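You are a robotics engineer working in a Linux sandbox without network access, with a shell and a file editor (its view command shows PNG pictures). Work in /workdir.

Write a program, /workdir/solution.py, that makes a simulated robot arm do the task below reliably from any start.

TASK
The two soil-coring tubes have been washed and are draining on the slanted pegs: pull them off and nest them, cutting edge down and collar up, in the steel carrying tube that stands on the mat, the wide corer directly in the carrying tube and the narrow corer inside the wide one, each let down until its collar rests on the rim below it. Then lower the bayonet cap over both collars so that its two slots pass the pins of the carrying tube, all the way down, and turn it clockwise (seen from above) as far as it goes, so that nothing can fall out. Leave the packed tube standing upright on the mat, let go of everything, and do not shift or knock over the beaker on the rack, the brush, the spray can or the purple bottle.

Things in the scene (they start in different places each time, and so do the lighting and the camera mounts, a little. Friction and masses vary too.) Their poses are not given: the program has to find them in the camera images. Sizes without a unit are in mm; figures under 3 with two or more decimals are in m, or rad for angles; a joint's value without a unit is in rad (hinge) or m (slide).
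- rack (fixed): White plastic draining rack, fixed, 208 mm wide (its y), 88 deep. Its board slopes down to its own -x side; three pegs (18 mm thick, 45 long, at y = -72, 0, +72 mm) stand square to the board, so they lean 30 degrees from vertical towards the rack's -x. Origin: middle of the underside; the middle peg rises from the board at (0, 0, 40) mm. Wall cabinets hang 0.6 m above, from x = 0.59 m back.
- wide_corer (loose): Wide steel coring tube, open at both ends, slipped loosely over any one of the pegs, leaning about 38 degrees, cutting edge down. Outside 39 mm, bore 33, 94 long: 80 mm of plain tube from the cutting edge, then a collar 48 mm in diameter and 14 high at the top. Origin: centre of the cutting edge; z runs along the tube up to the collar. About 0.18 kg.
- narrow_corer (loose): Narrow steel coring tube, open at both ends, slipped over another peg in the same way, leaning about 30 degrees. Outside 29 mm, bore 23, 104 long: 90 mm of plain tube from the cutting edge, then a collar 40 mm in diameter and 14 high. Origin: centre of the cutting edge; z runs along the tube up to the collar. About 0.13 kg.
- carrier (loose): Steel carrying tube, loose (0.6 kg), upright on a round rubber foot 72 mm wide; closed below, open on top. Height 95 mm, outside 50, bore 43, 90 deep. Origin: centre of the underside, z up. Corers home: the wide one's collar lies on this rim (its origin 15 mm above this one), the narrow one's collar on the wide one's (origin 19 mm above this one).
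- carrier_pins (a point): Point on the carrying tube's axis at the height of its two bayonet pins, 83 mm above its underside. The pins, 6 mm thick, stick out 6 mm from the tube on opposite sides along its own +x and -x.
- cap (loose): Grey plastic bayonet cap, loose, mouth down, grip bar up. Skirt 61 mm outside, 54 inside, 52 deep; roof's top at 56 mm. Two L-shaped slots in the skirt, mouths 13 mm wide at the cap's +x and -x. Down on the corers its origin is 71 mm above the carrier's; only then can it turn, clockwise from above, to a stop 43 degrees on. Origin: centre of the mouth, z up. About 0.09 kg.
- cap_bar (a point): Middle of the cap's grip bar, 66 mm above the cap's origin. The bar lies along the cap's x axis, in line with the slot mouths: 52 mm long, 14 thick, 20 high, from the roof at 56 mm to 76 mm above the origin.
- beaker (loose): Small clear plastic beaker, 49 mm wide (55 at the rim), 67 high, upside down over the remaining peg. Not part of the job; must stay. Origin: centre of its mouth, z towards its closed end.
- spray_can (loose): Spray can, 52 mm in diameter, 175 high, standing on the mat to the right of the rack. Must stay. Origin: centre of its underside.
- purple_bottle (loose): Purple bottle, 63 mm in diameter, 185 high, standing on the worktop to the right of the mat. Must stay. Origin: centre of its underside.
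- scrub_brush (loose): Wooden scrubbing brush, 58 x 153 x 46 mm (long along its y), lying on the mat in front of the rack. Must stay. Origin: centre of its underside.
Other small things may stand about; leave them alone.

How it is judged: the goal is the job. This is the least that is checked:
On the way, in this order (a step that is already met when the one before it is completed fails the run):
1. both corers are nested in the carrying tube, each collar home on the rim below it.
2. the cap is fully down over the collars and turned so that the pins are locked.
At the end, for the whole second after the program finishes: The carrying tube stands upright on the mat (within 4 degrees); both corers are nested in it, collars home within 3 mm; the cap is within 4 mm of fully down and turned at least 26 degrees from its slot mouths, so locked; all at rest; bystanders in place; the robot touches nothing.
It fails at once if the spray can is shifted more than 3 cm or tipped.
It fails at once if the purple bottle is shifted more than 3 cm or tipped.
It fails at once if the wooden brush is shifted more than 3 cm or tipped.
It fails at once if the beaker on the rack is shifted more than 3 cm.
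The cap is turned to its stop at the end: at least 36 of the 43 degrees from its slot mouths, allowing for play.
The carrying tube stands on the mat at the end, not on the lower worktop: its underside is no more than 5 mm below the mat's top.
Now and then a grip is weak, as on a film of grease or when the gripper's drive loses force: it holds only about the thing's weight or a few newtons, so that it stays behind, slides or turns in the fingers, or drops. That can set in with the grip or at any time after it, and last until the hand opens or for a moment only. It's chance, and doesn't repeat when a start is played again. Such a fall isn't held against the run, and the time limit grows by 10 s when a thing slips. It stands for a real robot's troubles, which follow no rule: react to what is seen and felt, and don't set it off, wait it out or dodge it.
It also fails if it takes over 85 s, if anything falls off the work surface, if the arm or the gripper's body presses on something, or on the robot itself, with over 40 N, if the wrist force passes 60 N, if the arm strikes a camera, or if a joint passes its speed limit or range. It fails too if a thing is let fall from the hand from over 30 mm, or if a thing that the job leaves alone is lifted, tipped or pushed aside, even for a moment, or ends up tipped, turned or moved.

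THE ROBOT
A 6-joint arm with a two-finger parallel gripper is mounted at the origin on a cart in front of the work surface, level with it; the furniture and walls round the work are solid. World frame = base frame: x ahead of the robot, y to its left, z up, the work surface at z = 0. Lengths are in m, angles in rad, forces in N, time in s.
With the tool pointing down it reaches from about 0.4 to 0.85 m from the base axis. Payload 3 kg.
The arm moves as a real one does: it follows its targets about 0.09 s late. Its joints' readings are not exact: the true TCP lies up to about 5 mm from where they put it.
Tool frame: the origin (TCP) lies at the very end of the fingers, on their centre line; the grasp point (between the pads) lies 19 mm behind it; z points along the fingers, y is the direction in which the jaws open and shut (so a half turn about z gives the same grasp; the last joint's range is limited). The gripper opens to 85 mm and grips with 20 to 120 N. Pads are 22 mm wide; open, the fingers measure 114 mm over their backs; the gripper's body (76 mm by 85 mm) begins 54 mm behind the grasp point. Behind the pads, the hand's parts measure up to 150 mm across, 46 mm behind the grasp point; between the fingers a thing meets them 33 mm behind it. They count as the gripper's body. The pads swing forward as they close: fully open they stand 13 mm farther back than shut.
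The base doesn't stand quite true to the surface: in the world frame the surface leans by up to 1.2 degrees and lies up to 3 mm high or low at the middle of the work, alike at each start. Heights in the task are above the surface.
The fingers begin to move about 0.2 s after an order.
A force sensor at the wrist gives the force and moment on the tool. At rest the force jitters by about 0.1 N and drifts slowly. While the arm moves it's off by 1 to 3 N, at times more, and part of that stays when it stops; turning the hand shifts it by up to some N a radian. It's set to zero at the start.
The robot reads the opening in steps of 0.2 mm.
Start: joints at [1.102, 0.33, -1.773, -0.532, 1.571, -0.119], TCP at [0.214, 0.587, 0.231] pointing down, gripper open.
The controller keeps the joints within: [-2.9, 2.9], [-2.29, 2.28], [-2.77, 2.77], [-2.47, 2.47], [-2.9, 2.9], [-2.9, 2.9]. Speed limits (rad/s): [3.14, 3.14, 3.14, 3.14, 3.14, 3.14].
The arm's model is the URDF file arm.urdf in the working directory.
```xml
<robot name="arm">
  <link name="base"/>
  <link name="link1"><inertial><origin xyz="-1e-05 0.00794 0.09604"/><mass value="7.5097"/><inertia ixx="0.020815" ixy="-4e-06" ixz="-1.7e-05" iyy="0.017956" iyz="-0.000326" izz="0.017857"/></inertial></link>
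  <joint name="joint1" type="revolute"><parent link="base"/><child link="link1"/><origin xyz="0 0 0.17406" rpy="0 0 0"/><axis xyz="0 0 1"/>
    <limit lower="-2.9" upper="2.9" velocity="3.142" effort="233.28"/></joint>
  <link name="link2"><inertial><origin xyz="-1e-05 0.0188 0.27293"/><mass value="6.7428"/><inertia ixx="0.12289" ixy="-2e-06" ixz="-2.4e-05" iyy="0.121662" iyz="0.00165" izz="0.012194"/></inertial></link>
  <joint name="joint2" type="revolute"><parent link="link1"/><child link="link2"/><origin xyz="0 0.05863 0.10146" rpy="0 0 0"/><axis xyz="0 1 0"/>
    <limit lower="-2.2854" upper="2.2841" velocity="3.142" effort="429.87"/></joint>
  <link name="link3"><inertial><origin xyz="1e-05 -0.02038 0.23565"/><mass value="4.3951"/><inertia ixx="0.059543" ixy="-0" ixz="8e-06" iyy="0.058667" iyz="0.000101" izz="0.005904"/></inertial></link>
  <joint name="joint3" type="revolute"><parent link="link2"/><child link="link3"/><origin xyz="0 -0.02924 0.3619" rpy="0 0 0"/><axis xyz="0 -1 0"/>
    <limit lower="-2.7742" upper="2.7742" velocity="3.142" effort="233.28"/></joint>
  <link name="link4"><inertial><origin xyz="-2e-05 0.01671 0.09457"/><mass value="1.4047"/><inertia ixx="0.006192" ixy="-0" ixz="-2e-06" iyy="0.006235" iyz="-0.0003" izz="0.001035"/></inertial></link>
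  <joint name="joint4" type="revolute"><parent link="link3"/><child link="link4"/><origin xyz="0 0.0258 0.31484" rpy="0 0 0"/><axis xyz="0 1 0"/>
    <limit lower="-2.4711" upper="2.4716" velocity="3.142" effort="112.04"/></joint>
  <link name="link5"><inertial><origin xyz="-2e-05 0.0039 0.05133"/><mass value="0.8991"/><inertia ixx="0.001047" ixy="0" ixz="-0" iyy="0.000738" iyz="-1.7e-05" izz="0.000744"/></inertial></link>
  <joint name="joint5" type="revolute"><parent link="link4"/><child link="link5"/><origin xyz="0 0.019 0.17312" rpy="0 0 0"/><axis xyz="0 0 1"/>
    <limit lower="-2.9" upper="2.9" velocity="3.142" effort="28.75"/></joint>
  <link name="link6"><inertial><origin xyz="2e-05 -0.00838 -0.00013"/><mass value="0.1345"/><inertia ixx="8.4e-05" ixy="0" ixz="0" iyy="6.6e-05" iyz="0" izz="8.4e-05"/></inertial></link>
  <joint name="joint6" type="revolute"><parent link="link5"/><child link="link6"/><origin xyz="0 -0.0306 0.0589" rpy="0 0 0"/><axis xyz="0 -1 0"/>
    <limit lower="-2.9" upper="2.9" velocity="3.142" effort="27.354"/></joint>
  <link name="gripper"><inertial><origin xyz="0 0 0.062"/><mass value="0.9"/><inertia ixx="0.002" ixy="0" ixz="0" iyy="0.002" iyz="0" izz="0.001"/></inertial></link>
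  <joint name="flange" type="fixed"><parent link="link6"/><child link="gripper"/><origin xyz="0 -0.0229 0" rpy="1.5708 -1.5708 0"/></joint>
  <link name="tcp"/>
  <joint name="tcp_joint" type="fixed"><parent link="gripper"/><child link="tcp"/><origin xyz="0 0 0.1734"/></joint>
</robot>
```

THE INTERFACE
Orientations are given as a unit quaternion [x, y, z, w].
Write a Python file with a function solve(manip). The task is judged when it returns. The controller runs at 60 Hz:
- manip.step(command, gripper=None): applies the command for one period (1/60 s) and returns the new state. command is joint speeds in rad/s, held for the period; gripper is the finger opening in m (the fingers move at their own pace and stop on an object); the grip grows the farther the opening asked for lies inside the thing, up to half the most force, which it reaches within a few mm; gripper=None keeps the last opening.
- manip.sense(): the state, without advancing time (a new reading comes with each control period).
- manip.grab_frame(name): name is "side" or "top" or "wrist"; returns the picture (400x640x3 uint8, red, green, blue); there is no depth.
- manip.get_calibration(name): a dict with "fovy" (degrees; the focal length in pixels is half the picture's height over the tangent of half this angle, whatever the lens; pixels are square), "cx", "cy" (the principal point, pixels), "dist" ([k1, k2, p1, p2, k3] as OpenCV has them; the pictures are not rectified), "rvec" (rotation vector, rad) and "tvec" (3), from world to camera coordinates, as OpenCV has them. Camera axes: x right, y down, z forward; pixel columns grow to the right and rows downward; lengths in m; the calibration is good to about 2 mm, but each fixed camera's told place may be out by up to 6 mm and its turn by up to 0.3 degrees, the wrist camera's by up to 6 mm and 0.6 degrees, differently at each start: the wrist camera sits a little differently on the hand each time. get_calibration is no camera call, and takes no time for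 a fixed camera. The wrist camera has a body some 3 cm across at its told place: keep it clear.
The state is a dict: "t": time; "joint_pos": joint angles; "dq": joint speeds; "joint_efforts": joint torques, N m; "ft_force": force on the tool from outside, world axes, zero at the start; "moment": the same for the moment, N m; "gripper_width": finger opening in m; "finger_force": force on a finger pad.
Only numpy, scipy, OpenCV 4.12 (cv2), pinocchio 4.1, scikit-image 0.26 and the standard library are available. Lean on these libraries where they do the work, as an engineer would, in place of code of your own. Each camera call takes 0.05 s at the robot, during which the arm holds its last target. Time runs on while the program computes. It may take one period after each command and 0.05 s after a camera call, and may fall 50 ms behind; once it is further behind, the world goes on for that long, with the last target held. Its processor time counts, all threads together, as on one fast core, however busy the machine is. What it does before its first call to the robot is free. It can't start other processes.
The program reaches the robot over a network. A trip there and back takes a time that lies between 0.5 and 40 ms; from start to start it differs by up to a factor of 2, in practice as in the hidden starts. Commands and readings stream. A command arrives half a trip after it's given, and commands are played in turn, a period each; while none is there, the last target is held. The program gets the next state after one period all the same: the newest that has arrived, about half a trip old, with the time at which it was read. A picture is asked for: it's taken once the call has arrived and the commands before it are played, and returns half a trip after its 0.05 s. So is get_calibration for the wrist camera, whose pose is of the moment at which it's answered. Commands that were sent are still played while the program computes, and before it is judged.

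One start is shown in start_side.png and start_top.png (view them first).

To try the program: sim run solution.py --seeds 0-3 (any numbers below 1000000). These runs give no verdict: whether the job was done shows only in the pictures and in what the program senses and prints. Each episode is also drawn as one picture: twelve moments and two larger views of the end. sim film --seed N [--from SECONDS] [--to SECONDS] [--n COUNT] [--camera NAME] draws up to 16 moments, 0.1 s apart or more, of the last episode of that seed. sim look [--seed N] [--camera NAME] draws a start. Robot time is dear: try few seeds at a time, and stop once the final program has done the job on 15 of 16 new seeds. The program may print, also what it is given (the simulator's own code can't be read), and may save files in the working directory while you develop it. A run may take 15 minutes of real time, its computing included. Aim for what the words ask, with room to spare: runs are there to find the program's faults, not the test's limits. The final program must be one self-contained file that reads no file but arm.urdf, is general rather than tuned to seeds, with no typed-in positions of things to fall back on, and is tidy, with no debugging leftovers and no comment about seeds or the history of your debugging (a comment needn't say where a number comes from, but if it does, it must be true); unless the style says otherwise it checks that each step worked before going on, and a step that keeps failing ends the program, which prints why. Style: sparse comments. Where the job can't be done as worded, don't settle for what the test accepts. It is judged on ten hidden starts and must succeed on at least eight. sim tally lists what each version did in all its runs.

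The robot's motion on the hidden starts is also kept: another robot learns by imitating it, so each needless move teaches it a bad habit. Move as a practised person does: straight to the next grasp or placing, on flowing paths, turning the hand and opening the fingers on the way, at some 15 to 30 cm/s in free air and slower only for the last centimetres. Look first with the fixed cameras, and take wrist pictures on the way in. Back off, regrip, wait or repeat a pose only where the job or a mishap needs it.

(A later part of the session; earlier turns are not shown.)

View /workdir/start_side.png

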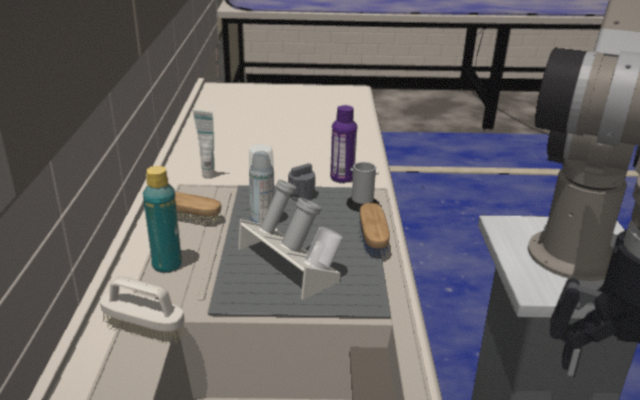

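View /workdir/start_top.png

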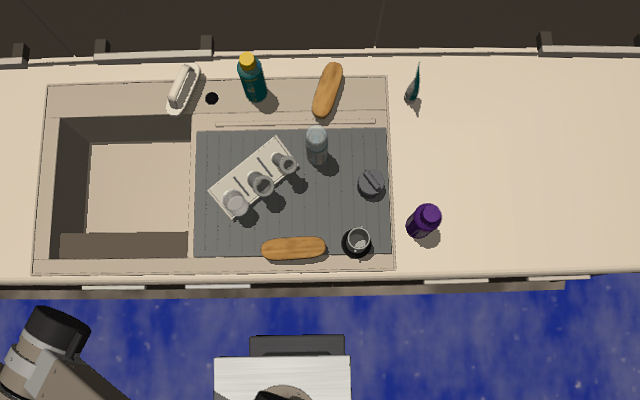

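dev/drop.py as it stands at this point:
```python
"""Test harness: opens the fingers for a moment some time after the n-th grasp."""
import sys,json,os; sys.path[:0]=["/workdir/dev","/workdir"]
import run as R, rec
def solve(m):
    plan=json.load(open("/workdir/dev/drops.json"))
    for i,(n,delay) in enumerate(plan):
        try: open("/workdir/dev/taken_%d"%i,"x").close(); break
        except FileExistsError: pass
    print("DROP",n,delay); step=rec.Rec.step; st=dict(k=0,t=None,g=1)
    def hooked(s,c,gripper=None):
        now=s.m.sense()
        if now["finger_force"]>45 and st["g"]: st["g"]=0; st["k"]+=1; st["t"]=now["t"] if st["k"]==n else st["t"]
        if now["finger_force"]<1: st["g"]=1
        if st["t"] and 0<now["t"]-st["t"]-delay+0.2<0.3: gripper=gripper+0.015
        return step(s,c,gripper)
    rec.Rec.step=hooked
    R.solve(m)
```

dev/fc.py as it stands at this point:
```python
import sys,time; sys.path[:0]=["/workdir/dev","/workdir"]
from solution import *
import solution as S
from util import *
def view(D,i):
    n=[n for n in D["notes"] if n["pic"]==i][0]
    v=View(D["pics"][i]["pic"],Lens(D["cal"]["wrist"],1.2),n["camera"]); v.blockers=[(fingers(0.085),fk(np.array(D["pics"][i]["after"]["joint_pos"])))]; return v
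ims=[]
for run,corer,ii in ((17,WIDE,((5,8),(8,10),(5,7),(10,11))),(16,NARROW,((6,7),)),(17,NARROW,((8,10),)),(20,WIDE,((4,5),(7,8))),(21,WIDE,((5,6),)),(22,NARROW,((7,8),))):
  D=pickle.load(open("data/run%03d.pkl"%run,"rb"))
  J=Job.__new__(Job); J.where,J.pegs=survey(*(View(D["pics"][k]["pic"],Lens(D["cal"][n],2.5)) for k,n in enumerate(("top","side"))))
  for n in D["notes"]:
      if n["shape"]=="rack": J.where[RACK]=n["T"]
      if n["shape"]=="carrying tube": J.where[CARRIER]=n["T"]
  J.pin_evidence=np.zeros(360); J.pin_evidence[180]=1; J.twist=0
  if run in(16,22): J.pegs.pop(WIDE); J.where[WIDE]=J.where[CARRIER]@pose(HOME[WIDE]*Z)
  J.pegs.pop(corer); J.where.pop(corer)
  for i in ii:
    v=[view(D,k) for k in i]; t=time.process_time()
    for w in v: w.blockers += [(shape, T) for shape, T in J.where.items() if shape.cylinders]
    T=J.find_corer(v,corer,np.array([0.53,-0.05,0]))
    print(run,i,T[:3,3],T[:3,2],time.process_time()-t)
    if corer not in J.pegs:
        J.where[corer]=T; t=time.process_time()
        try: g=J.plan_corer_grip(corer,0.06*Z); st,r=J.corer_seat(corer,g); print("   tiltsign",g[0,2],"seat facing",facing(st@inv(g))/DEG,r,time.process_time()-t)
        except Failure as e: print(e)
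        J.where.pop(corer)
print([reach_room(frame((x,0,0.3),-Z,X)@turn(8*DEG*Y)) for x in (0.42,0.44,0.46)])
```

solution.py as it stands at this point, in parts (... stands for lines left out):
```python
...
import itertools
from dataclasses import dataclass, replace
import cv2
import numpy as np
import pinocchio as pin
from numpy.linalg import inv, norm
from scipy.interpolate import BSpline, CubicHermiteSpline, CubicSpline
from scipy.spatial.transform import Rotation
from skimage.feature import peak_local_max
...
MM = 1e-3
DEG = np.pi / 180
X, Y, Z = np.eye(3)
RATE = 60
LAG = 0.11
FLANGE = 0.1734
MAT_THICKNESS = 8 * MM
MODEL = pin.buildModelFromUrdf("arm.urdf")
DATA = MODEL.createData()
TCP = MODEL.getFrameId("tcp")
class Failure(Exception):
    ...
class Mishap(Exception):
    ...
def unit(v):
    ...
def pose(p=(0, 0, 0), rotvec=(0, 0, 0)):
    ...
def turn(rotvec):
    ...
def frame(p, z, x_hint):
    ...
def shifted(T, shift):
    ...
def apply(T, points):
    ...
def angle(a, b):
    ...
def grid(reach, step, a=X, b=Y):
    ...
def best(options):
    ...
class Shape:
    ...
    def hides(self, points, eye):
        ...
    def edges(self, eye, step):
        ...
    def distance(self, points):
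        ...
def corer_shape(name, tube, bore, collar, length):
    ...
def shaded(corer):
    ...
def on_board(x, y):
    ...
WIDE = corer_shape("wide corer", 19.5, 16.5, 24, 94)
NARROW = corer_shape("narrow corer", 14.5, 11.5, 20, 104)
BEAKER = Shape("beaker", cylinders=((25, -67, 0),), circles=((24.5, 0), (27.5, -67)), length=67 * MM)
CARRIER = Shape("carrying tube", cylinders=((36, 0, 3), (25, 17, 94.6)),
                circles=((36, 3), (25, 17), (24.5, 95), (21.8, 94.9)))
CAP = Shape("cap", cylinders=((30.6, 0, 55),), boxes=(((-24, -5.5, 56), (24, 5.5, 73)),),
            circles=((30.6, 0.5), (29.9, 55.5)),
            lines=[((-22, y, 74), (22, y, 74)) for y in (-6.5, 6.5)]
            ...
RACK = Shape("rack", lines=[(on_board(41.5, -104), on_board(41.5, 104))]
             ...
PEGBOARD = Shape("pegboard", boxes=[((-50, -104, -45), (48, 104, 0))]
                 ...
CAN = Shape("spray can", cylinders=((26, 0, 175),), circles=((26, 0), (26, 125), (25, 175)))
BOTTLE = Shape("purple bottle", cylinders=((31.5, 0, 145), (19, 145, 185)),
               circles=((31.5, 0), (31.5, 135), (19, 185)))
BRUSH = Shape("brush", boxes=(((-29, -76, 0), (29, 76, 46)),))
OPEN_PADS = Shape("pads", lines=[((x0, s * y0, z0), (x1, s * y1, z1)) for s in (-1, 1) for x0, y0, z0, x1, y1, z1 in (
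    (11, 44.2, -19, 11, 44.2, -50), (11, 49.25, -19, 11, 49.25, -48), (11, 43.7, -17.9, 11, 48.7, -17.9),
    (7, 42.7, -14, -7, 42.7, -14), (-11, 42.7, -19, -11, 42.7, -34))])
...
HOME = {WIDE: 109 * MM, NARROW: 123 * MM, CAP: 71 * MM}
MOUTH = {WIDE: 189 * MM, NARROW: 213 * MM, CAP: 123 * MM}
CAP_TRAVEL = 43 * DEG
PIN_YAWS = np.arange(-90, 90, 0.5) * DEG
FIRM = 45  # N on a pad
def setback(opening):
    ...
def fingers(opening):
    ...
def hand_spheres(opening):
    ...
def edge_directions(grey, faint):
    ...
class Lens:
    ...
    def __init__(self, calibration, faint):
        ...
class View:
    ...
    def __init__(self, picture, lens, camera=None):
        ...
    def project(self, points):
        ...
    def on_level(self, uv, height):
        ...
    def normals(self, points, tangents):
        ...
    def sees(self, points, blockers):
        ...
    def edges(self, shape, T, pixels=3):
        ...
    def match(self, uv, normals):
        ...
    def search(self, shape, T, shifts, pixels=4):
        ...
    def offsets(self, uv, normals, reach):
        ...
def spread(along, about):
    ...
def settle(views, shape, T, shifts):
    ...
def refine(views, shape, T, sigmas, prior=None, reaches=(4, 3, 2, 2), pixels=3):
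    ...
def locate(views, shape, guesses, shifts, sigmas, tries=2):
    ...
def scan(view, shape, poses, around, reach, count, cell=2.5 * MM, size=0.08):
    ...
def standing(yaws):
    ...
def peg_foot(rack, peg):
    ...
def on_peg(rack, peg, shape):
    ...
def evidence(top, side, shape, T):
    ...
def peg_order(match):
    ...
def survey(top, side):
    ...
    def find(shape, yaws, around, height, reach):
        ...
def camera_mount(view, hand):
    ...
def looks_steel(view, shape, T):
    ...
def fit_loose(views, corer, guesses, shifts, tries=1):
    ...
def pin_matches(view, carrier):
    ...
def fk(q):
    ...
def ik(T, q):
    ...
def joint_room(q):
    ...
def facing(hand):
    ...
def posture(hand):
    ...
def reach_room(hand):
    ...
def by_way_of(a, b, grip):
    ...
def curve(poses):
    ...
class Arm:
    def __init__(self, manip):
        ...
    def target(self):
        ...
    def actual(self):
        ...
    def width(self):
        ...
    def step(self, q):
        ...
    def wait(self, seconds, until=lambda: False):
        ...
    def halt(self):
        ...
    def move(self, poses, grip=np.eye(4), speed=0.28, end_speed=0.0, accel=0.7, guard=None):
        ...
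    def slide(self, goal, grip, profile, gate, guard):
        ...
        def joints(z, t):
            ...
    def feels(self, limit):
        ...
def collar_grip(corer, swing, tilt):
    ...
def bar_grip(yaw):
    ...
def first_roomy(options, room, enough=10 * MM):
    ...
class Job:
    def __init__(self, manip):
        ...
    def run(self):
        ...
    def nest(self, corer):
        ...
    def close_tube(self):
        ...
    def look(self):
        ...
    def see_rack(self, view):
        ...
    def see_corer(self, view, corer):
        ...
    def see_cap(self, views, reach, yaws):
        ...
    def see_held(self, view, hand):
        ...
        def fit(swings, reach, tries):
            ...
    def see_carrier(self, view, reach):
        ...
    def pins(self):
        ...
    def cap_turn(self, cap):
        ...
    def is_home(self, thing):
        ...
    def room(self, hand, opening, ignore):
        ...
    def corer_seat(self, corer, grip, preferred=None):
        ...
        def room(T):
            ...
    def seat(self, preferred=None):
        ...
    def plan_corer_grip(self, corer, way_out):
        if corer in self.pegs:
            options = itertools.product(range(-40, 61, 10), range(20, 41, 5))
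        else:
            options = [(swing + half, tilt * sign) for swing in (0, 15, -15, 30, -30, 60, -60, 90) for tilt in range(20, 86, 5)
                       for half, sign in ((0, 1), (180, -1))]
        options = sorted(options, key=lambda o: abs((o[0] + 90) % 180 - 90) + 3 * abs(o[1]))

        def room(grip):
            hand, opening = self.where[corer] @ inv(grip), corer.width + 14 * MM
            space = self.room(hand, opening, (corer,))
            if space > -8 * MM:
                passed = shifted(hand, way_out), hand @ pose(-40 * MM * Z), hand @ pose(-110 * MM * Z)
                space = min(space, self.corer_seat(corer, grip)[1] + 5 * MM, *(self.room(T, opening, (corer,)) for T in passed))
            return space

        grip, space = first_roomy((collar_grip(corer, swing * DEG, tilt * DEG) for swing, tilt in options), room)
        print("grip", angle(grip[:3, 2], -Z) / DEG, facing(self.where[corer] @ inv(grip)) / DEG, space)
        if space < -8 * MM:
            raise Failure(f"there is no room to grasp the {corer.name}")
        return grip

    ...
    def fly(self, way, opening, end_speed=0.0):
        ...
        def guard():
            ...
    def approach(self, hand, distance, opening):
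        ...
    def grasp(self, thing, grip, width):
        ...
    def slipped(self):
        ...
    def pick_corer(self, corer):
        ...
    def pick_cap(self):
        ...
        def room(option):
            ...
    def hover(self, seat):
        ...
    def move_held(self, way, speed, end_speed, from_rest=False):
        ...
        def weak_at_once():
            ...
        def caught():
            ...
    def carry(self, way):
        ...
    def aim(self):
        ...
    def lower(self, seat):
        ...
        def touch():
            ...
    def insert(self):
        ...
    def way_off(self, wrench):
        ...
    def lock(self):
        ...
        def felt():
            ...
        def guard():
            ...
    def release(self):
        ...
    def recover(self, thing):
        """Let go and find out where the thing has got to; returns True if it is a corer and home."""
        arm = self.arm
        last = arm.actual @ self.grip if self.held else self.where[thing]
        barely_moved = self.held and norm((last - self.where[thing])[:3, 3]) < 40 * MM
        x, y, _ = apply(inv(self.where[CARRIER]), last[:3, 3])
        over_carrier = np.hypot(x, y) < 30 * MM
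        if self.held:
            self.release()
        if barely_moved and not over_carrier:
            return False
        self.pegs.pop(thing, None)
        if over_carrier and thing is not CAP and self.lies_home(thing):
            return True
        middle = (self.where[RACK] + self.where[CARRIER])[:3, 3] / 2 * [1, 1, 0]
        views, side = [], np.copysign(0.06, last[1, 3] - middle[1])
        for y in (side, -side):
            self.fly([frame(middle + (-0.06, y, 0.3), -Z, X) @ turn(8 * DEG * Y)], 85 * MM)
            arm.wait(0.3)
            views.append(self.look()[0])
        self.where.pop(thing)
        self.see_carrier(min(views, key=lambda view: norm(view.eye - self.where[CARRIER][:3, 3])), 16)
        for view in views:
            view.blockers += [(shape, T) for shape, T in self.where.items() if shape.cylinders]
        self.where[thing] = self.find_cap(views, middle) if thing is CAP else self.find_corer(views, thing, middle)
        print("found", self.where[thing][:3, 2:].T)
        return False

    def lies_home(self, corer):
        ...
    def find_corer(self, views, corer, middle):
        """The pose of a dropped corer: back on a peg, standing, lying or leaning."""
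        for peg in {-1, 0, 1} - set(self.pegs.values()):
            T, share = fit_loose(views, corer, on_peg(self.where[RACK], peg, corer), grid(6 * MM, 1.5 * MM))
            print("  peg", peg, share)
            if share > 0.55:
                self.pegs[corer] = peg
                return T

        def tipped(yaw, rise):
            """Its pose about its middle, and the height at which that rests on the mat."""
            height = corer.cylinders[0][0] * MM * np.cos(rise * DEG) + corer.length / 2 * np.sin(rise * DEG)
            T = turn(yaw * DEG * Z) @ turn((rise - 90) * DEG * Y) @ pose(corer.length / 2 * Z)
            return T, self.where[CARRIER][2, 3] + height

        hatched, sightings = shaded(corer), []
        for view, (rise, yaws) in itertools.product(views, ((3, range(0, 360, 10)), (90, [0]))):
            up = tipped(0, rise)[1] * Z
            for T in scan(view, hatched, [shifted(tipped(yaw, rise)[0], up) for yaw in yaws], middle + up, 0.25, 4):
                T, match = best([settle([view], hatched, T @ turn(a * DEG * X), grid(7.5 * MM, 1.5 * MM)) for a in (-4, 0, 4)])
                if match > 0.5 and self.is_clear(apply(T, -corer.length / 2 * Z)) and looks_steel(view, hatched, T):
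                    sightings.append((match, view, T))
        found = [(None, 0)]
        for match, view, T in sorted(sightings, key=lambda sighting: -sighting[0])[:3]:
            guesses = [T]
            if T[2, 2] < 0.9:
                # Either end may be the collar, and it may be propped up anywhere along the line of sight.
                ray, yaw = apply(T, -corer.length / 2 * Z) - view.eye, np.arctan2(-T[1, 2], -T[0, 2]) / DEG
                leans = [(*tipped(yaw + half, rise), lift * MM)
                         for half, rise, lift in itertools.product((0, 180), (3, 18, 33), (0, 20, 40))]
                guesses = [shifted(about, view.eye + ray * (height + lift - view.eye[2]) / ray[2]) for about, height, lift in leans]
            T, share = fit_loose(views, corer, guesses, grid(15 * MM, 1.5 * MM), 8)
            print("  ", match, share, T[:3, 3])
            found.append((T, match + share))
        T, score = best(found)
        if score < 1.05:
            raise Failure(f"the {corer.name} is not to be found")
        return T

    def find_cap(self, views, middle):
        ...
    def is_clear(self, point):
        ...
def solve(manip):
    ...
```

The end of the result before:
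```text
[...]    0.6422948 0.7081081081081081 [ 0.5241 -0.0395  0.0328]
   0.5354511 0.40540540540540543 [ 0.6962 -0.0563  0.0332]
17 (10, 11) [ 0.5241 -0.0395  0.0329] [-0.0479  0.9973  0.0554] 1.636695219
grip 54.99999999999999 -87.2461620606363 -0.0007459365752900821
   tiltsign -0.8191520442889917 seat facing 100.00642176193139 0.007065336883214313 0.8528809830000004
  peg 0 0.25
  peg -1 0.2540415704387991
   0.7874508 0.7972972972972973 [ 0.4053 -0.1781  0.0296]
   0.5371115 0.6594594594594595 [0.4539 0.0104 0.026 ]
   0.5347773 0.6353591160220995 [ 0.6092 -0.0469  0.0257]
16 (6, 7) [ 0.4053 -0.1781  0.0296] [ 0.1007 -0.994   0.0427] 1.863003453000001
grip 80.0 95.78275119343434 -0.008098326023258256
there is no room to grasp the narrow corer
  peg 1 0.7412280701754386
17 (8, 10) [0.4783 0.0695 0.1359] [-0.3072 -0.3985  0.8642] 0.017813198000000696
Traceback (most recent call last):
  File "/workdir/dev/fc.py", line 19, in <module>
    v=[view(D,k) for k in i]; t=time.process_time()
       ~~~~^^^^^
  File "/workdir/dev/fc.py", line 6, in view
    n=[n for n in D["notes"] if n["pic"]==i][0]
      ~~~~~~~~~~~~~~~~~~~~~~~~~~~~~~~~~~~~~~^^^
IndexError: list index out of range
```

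```bash
cd /workdir && python - <<'E'
s=open("dev/fc.py").read()
a=s.index("    n=[n for"); b=s.index("ims=[]")
s=s[:a]+'''    L=Lens(D["cal"]["wrist"],1.2); m=camera_mount(View(D["pics"][2]["pic"],L),fk(np.array(D["pics"][2]["after"]["joint_pos"])))
    h=fk(np.array(D["pics"][i]["after"]["joint_pos"])); v=View(D["pics"][i]["pic"],L,h@m); v.blockers=[(fingers(0.085),h)]; return v
'''+s[b:]
s=s.replace("(17,WIDE,((5,8),(8,10),(5,7),(10,11))),(16,NARROW,((6,7),)),(17,NARROW,((8,10),)),","")
s=s.replace("    T=J.find_corer","    ims+=[draw(w,[],1) for w in v]; sheet(ims,2)\n    T=J.find_corer")
open("dev/fc2.py","w").write(s)
E
python dev/fc2.py
```

View /workdir/pics/t.png

```text
  peg -1 0.2583170254403131
   0.64532065 0.563953488372093 [ 0.4568 -0.0692  0.0313]
   0.5442047 0.5802469135802469 [0.3908 0.1664 0.077 ]
   0.5405879 0.44680851063829785 [0.3893 0.1557 0.075 ]
20 (4, 5) [ 0.4568 -0.0692  0.0313] [-0.7836 -0.619   0.0539] 1.553440612
grip 65.0 36.512937904913095 -0.0017085518238576783
   tiltsign -0.9063077870366499 seat facing 84.99999999999999 -0.004748004721596033 0.9009048960000001
  peg -1 0.20958083832335328
   0.6494469 0.5930232558139535 [ 0.4559 -0.0686  0.0299]
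   0.54721713 0.7375 [0.3932 0.1686 0.0821]
   0.52097565 0.6962025316455697 [0.3914 0.1674 0.0781]
20 (7, 8) [0.3932 0.1686 0.0821] [0.0656 0.9951 0.0743] 1.5898307959999993
grip 19.999999999999993 86.22808548696813 0.011009573265104187
   tiltsign 0.3420201433256687 seat facing 99.99999999999999 0.006009573265104186 0.00903930399999986
  peg -1 0.2222222222222222
   0.72650856 0.6842105263157895 [ 0.4407 -0.1796  0.0325]
   0.6837481 0.5906432748538012 [ 0.4395 -0.1785  0.0322]
   0.5949582 0.632 [0.3771 0.1741 0.0824]
21 (5, 6) [ 0.4407 -0.1796  0.0325] [-0.35   -0.9356  0.0455] 2.2175570739999992
grip 85.0 69.49023631576598 -0.0038178386852209117
   tiltsign -0.9961946980917455 seat facing 70.00000000000001 0.024925386405201845 0.2203569880000007
  peg 1 0.19948186528497408
  peg -1 0.1417910447761194
   0.80077636 0.7202380952380952 [ 0.5213 -0.0837  0.0244]
   0.66432166 0.5813953488372093 [ 0.5207 -0.0817  0.0271]
   0.5028766 0.5 [ 0.3454 -0.2787  0.026 ]
22 (7, 8) [ 0.5213 -0.0837  0.0244] [0.7045 0.7063 0.0697] 1.6723161920000003
grip 70.0 -135.9941751865278 0.011228263935445425
   tiltsign -0.9396926207859082 seat facing 70.00666004786885 0.02529113648242925 0.1293324990000002
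[np.float64(-0.0038287741335705228), np.float64(0.015438901184512022), np.float64(0.03489026649891852)]
```

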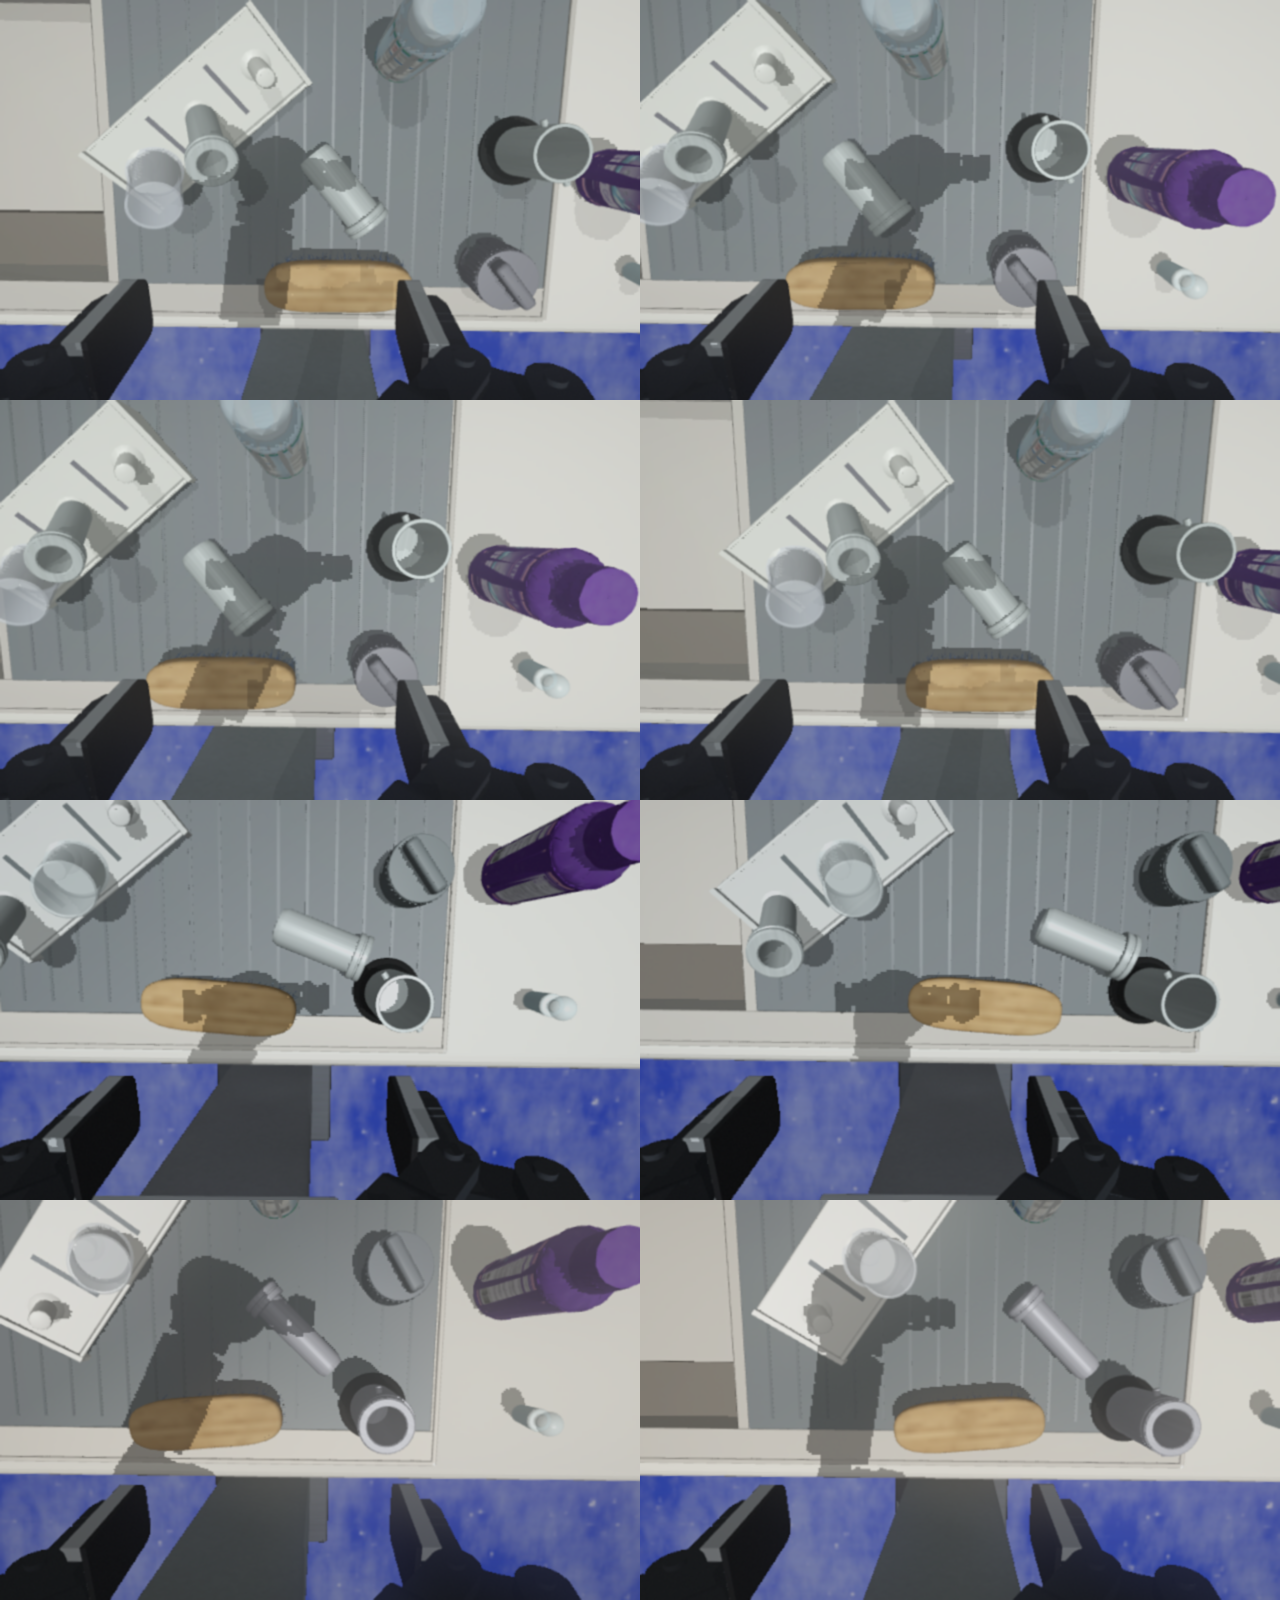

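```bash
cd /workdir && python - <<'E'
s=open("solution.py").read()
def rep(a,b):
    global s
    assert s.count(a)==1,(s.count(a),a)
    s=s.replace(a,b)
rep("found.append((T, match + share))","found.append((T, 2 * match + share - (0.1 if 45 * MM < T[2, 3] < 90 * MM else 0)))")
rep("score < 1.05","score < 1.74")
rep('''        middle = (self.where[RACK] + self.where[CARRIER])[:3, 3] / 2 * [1, 1, 0]''','''        middle = (2 * self.where[RACK] + self.where[CARRIER] + self.where[CAP])[:3, 3] / 4 * [1, 1, 0]''')
rep("middle + (-0.06, y, 0.3)","middle + (-0.045, y, 0.3)")
rep("            if space > -8 * MM:","            if space > -3 * MM:")
rep("        if space < -8 * MM:","        if space <= -3 * MM:")
open("solution.py","w").write(s)
E
python dev/fc2.py | grep -E "^2|room";python dev/fc.py 2>&1 | grep -E "^[12]|room"; echo '[[1,0.65],[2,1.7]]' > dev/drops.json; rm -f dev/taken_*; sim run dev/drop.py --seeds 13,14
```

```text
20 (4, 5) [ 0.4568 -0.0692  0.0313] [-0.7836 -0.619   0.0539] 1.4926148129999999
20 (7, 8) [ 0.4559 -0.0686  0.0299] [-0.7947 -0.6031  0.068 ] 1.545164765
21 (5, 6) [ 0.4407 -0.1796  0.0325] [-0.35   -0.9356  0.0455] 2.2535757899999993
there is no room to grasp the wide corer
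22 (7, 8) [ 0.5213 -0.0837  0.0244] [0.7045 0.7063 0.0697] 1.6764412759999985
17 (5, 8) [ 0.5172 -0.0406  0.0323] [-0.0571  0.9965  0.0611] 1.682188624
17 (8, 10) [ 0.5236 -0.0395  0.0319] [-0.0391  0.9962  0.0777] 1.4379198980000005
17 (5, 7) [ 0.5242 -0.0391  0.0323] [-0.0543  0.9973  0.0503] 1.4711799330000002
17 (10, 11) [ 0.5241 -0.0395  0.0329] [-0.0479  0.9973  0.0554] 1.5958609940000006
16 (6, 7) [ 0.4053 -0.1781  0.0296] [ 0.1007 -0.994   0.0427] 1.7262281549999994
there is no room to grasp the narrow corer
17 (8, 10) [0.4783 0.0695 0.1359] [-0.3072 -0.3985  0.8642] 0.0165469250000001
seed 13: ran (40.0 s, 2.59 s of it while the program computed)
  peaks (forces smoothed over 0.04 s; joint_speed as a share of its limit): {'wrist_N': 13.74, 'joint_speed': 0.59}
  printed:
    DROP 1 0.65
    grip 19.999999999999993 40.265205016301934 0.012140113116965917
    rack 0.7639484978540773 [-5.195 -5.757 -0.619]
    corer 0.8586956521739131 [ 2.077 -0.283 -1.582] 29.870413556262353
    wide corer: it slipped from the fingers
    carrier 0.9588235294117647 [-3.501 -0.433  1.456] [0.011 0.001 1.   ]
    pins 24.0 26.0 13.923203
      peg -1 0.21106557377049182
       0.66346955 0.5625 [ 0.46  -0.067  0.031]
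       0.64218676 0.6079545454545454 [ 0.46  -0.067  0.031]
    found [[-0.778 -0.625  0.069]
     [ 0.46  -0.067  0.031]]
    grip 54.99999999999998 36.4752874527953 0.005948423010978227
    corer 0.9171974522292994 [-0.11   1.028  0.912] 86.48643918325726
    held 0.8333333333333334 [ 0.683 -0.439  0.27   0.287  0.59  -0.   ]
    contact [-0.388  0.195  0.577] [-0.872  0.479  4.79  -0.681  0.051 -0.146]
    grip 19.999999999999993 40.265205016301934 0.03560227470165887
    rack 0.7662337662337663 [-1.622 -0.474  2.923]
    corer 0.8378378378378378 [ 2.753  0.966 -3.755] 29.893018582042927
    held 0.8071748878923767 [ 0.13  -0.055 -4.339  0.138  2.689 -0.002]
    carrier 0.8322981366459627 [ 0.26   2.402 -0.745] [ 0.012 -0.004  1.   ]
    wide 0.6352941176470588 [ -1.722  -1.052 108.943]
    pins 26.0 22.0 9.13071
    contact [-0.485 -0.084  0.113] [-0.228  0.544  4.946 -0.146 -0.03   0.001]
    cap 0.6809815950920245 [-3.139 -2.851  0.505] 37.7044778417984
    cap grip 0.014 0.023434340319001407
    cap 0.685131195335277 [ 0.624  0.094 -2.361] 38.08591139693133
    cap: the grip went weak as it was lifted
    cap grip 0.014 0.023499913681963122
    cap 0.7580645161290323 [-1.025 -0.461  0.824] 37.82215376716069
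    held 0.7526315789473684 [-0.881  0.139 -0.47   0.21   0.27   0.333]
    carrier 0.9548872180451128 [ 0.276 -1.565 -0.958] [ 0.013 -0.001  1.   ]
    pins 22.5 24.5 11.106795
    contact [ 0.465 -0.24   1.566] [-0.849  0.662  4.209  0.122  0.203 -0.004]
    lock True 46.88452951039471 0.013907013645928005 [-0.008 -0.006 -0.002 -0.003  0.     0.    -0.002 -0.005 -0.003 -0.005 -0.006 -0.003 -0.014 -0.013 -0.003  0.018  0.028  0.034  0.038  0.036  0.03 ]
    final 0.8044692737430168 [ 0.218 -0.086 72.288] 47.56844077973217
    done: the corers are nested and the cap is locked
    saved run 25
seed 14: ran (39.76 s, 1.63 s of it while the program computed)
  peaks (forces smoothed over 0.04 s; joint_speed as a share of its limit): {'wrist_N': 14.94, 'joint_speed': 0.59}
  printed:
    DROP 2 1.7
    grip 19.999999999999993 54.22978497043356 0.01572667330620683
    rack 0.8009259259259259 [ -1.065 -10.182  -0.797]
    corer 0.8048780487804879 [ 0.804  0.516 -1.288] 29.880256228061672
    held 0.8234295415959253 [-0.045  0.136 -0.688 -0.091  0.068  0.   ]
    carrier 0.8905472636815921 [-1.035  0.944  2.19 ] [ 0.016 -0.002  1.   ]
    pins 16.0 11.5 24.209942
    contact [ 0.329 -0.541 -0.281] [-0.919  0.53   5.164 -0.222  0.091 -0.042]
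    grip 19.999999999999993 90.234999789253 0.013681037400262507
    rack 0.8344370860927153 [1.304 0.117 0.02 ]
    corer 0.7813333333333333 [ 3.981  1.568 -0.667] 29.858231865238594
    narrow corer: it slipped from the fingers
    carrier 0.8620689655172413 [0.143 0.082 0.163] [ 0.016 -0.008  1.   ]
    pins 11.5 11.5 19.509905
    bore 0.16326530612244897
    carrier 0.8888888888888888 [-0.959  0.569 -0.617] [ 0.018 -0.007  1.   ]
    pins 11.5 10.5 11.169101
      peg -1 0.18686868686868688
       0.7941915 0.8035714285714286 [ 0.534 -0.099  0.027]
       0.7879701 0.8035714285714286 [ 0.534 -0.099  0.027]
    found [[ 0.793  0.605  0.076]
     [ 0.534 -0.099  0.027]]
    grip 80.0 -143.83099921589582 0.01605150792661639
    corer 0.5508982035928144 [ 2.991 -3.229 -0.026] 86.08914772282016
    held 0.864321608040201 [ 0.985  0.103  0.517 -1.236 -0.444  0.001]
    contact [-0.441  0.616  1.494] [-0.99   0.266  3.736 -0.677  0.108 -0.225]
    cap 0.7703180212014135 [-0.724 -1.598  1.67 ] 30.826167473438108
    cap grip 0.014 0.020309061657708044
    cap 0.6285097192224622 [ 0.866  0.214 -0.478] 30.69581678775751
    held 0.8142076502732241 [ 0.54   0.421 -0.692  0.286  0.326  0.29 ]
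    carrier 0.9153846153846154 [ 1.615 -0.687 -0.548] [ 0.018 -0.003  1.   ]
    pins 11.5 13.5 10.556993
    contact [ 0.512 -0.391  0.897] [-1.173  0.991  5.935  0.204  0.286 -0.005]
    lock True 43.16176945006615 0.018847383938191305 [-0.001 -0.002  0.001  0.002  0.003  0.02   0.036  0.047  0.049  0.05   0.051]
    final 0.768361581920904 [ 0.164 -0.884 72.112] 43.93312706901858
    done: the corers are nested and the cap is locked
    saved run 24
seed 13 drawn, picture: /workdir/pics/film_70_13.png
seed 14 drawn, picture: /workdir/pics/film_70_14.png
2 run
```

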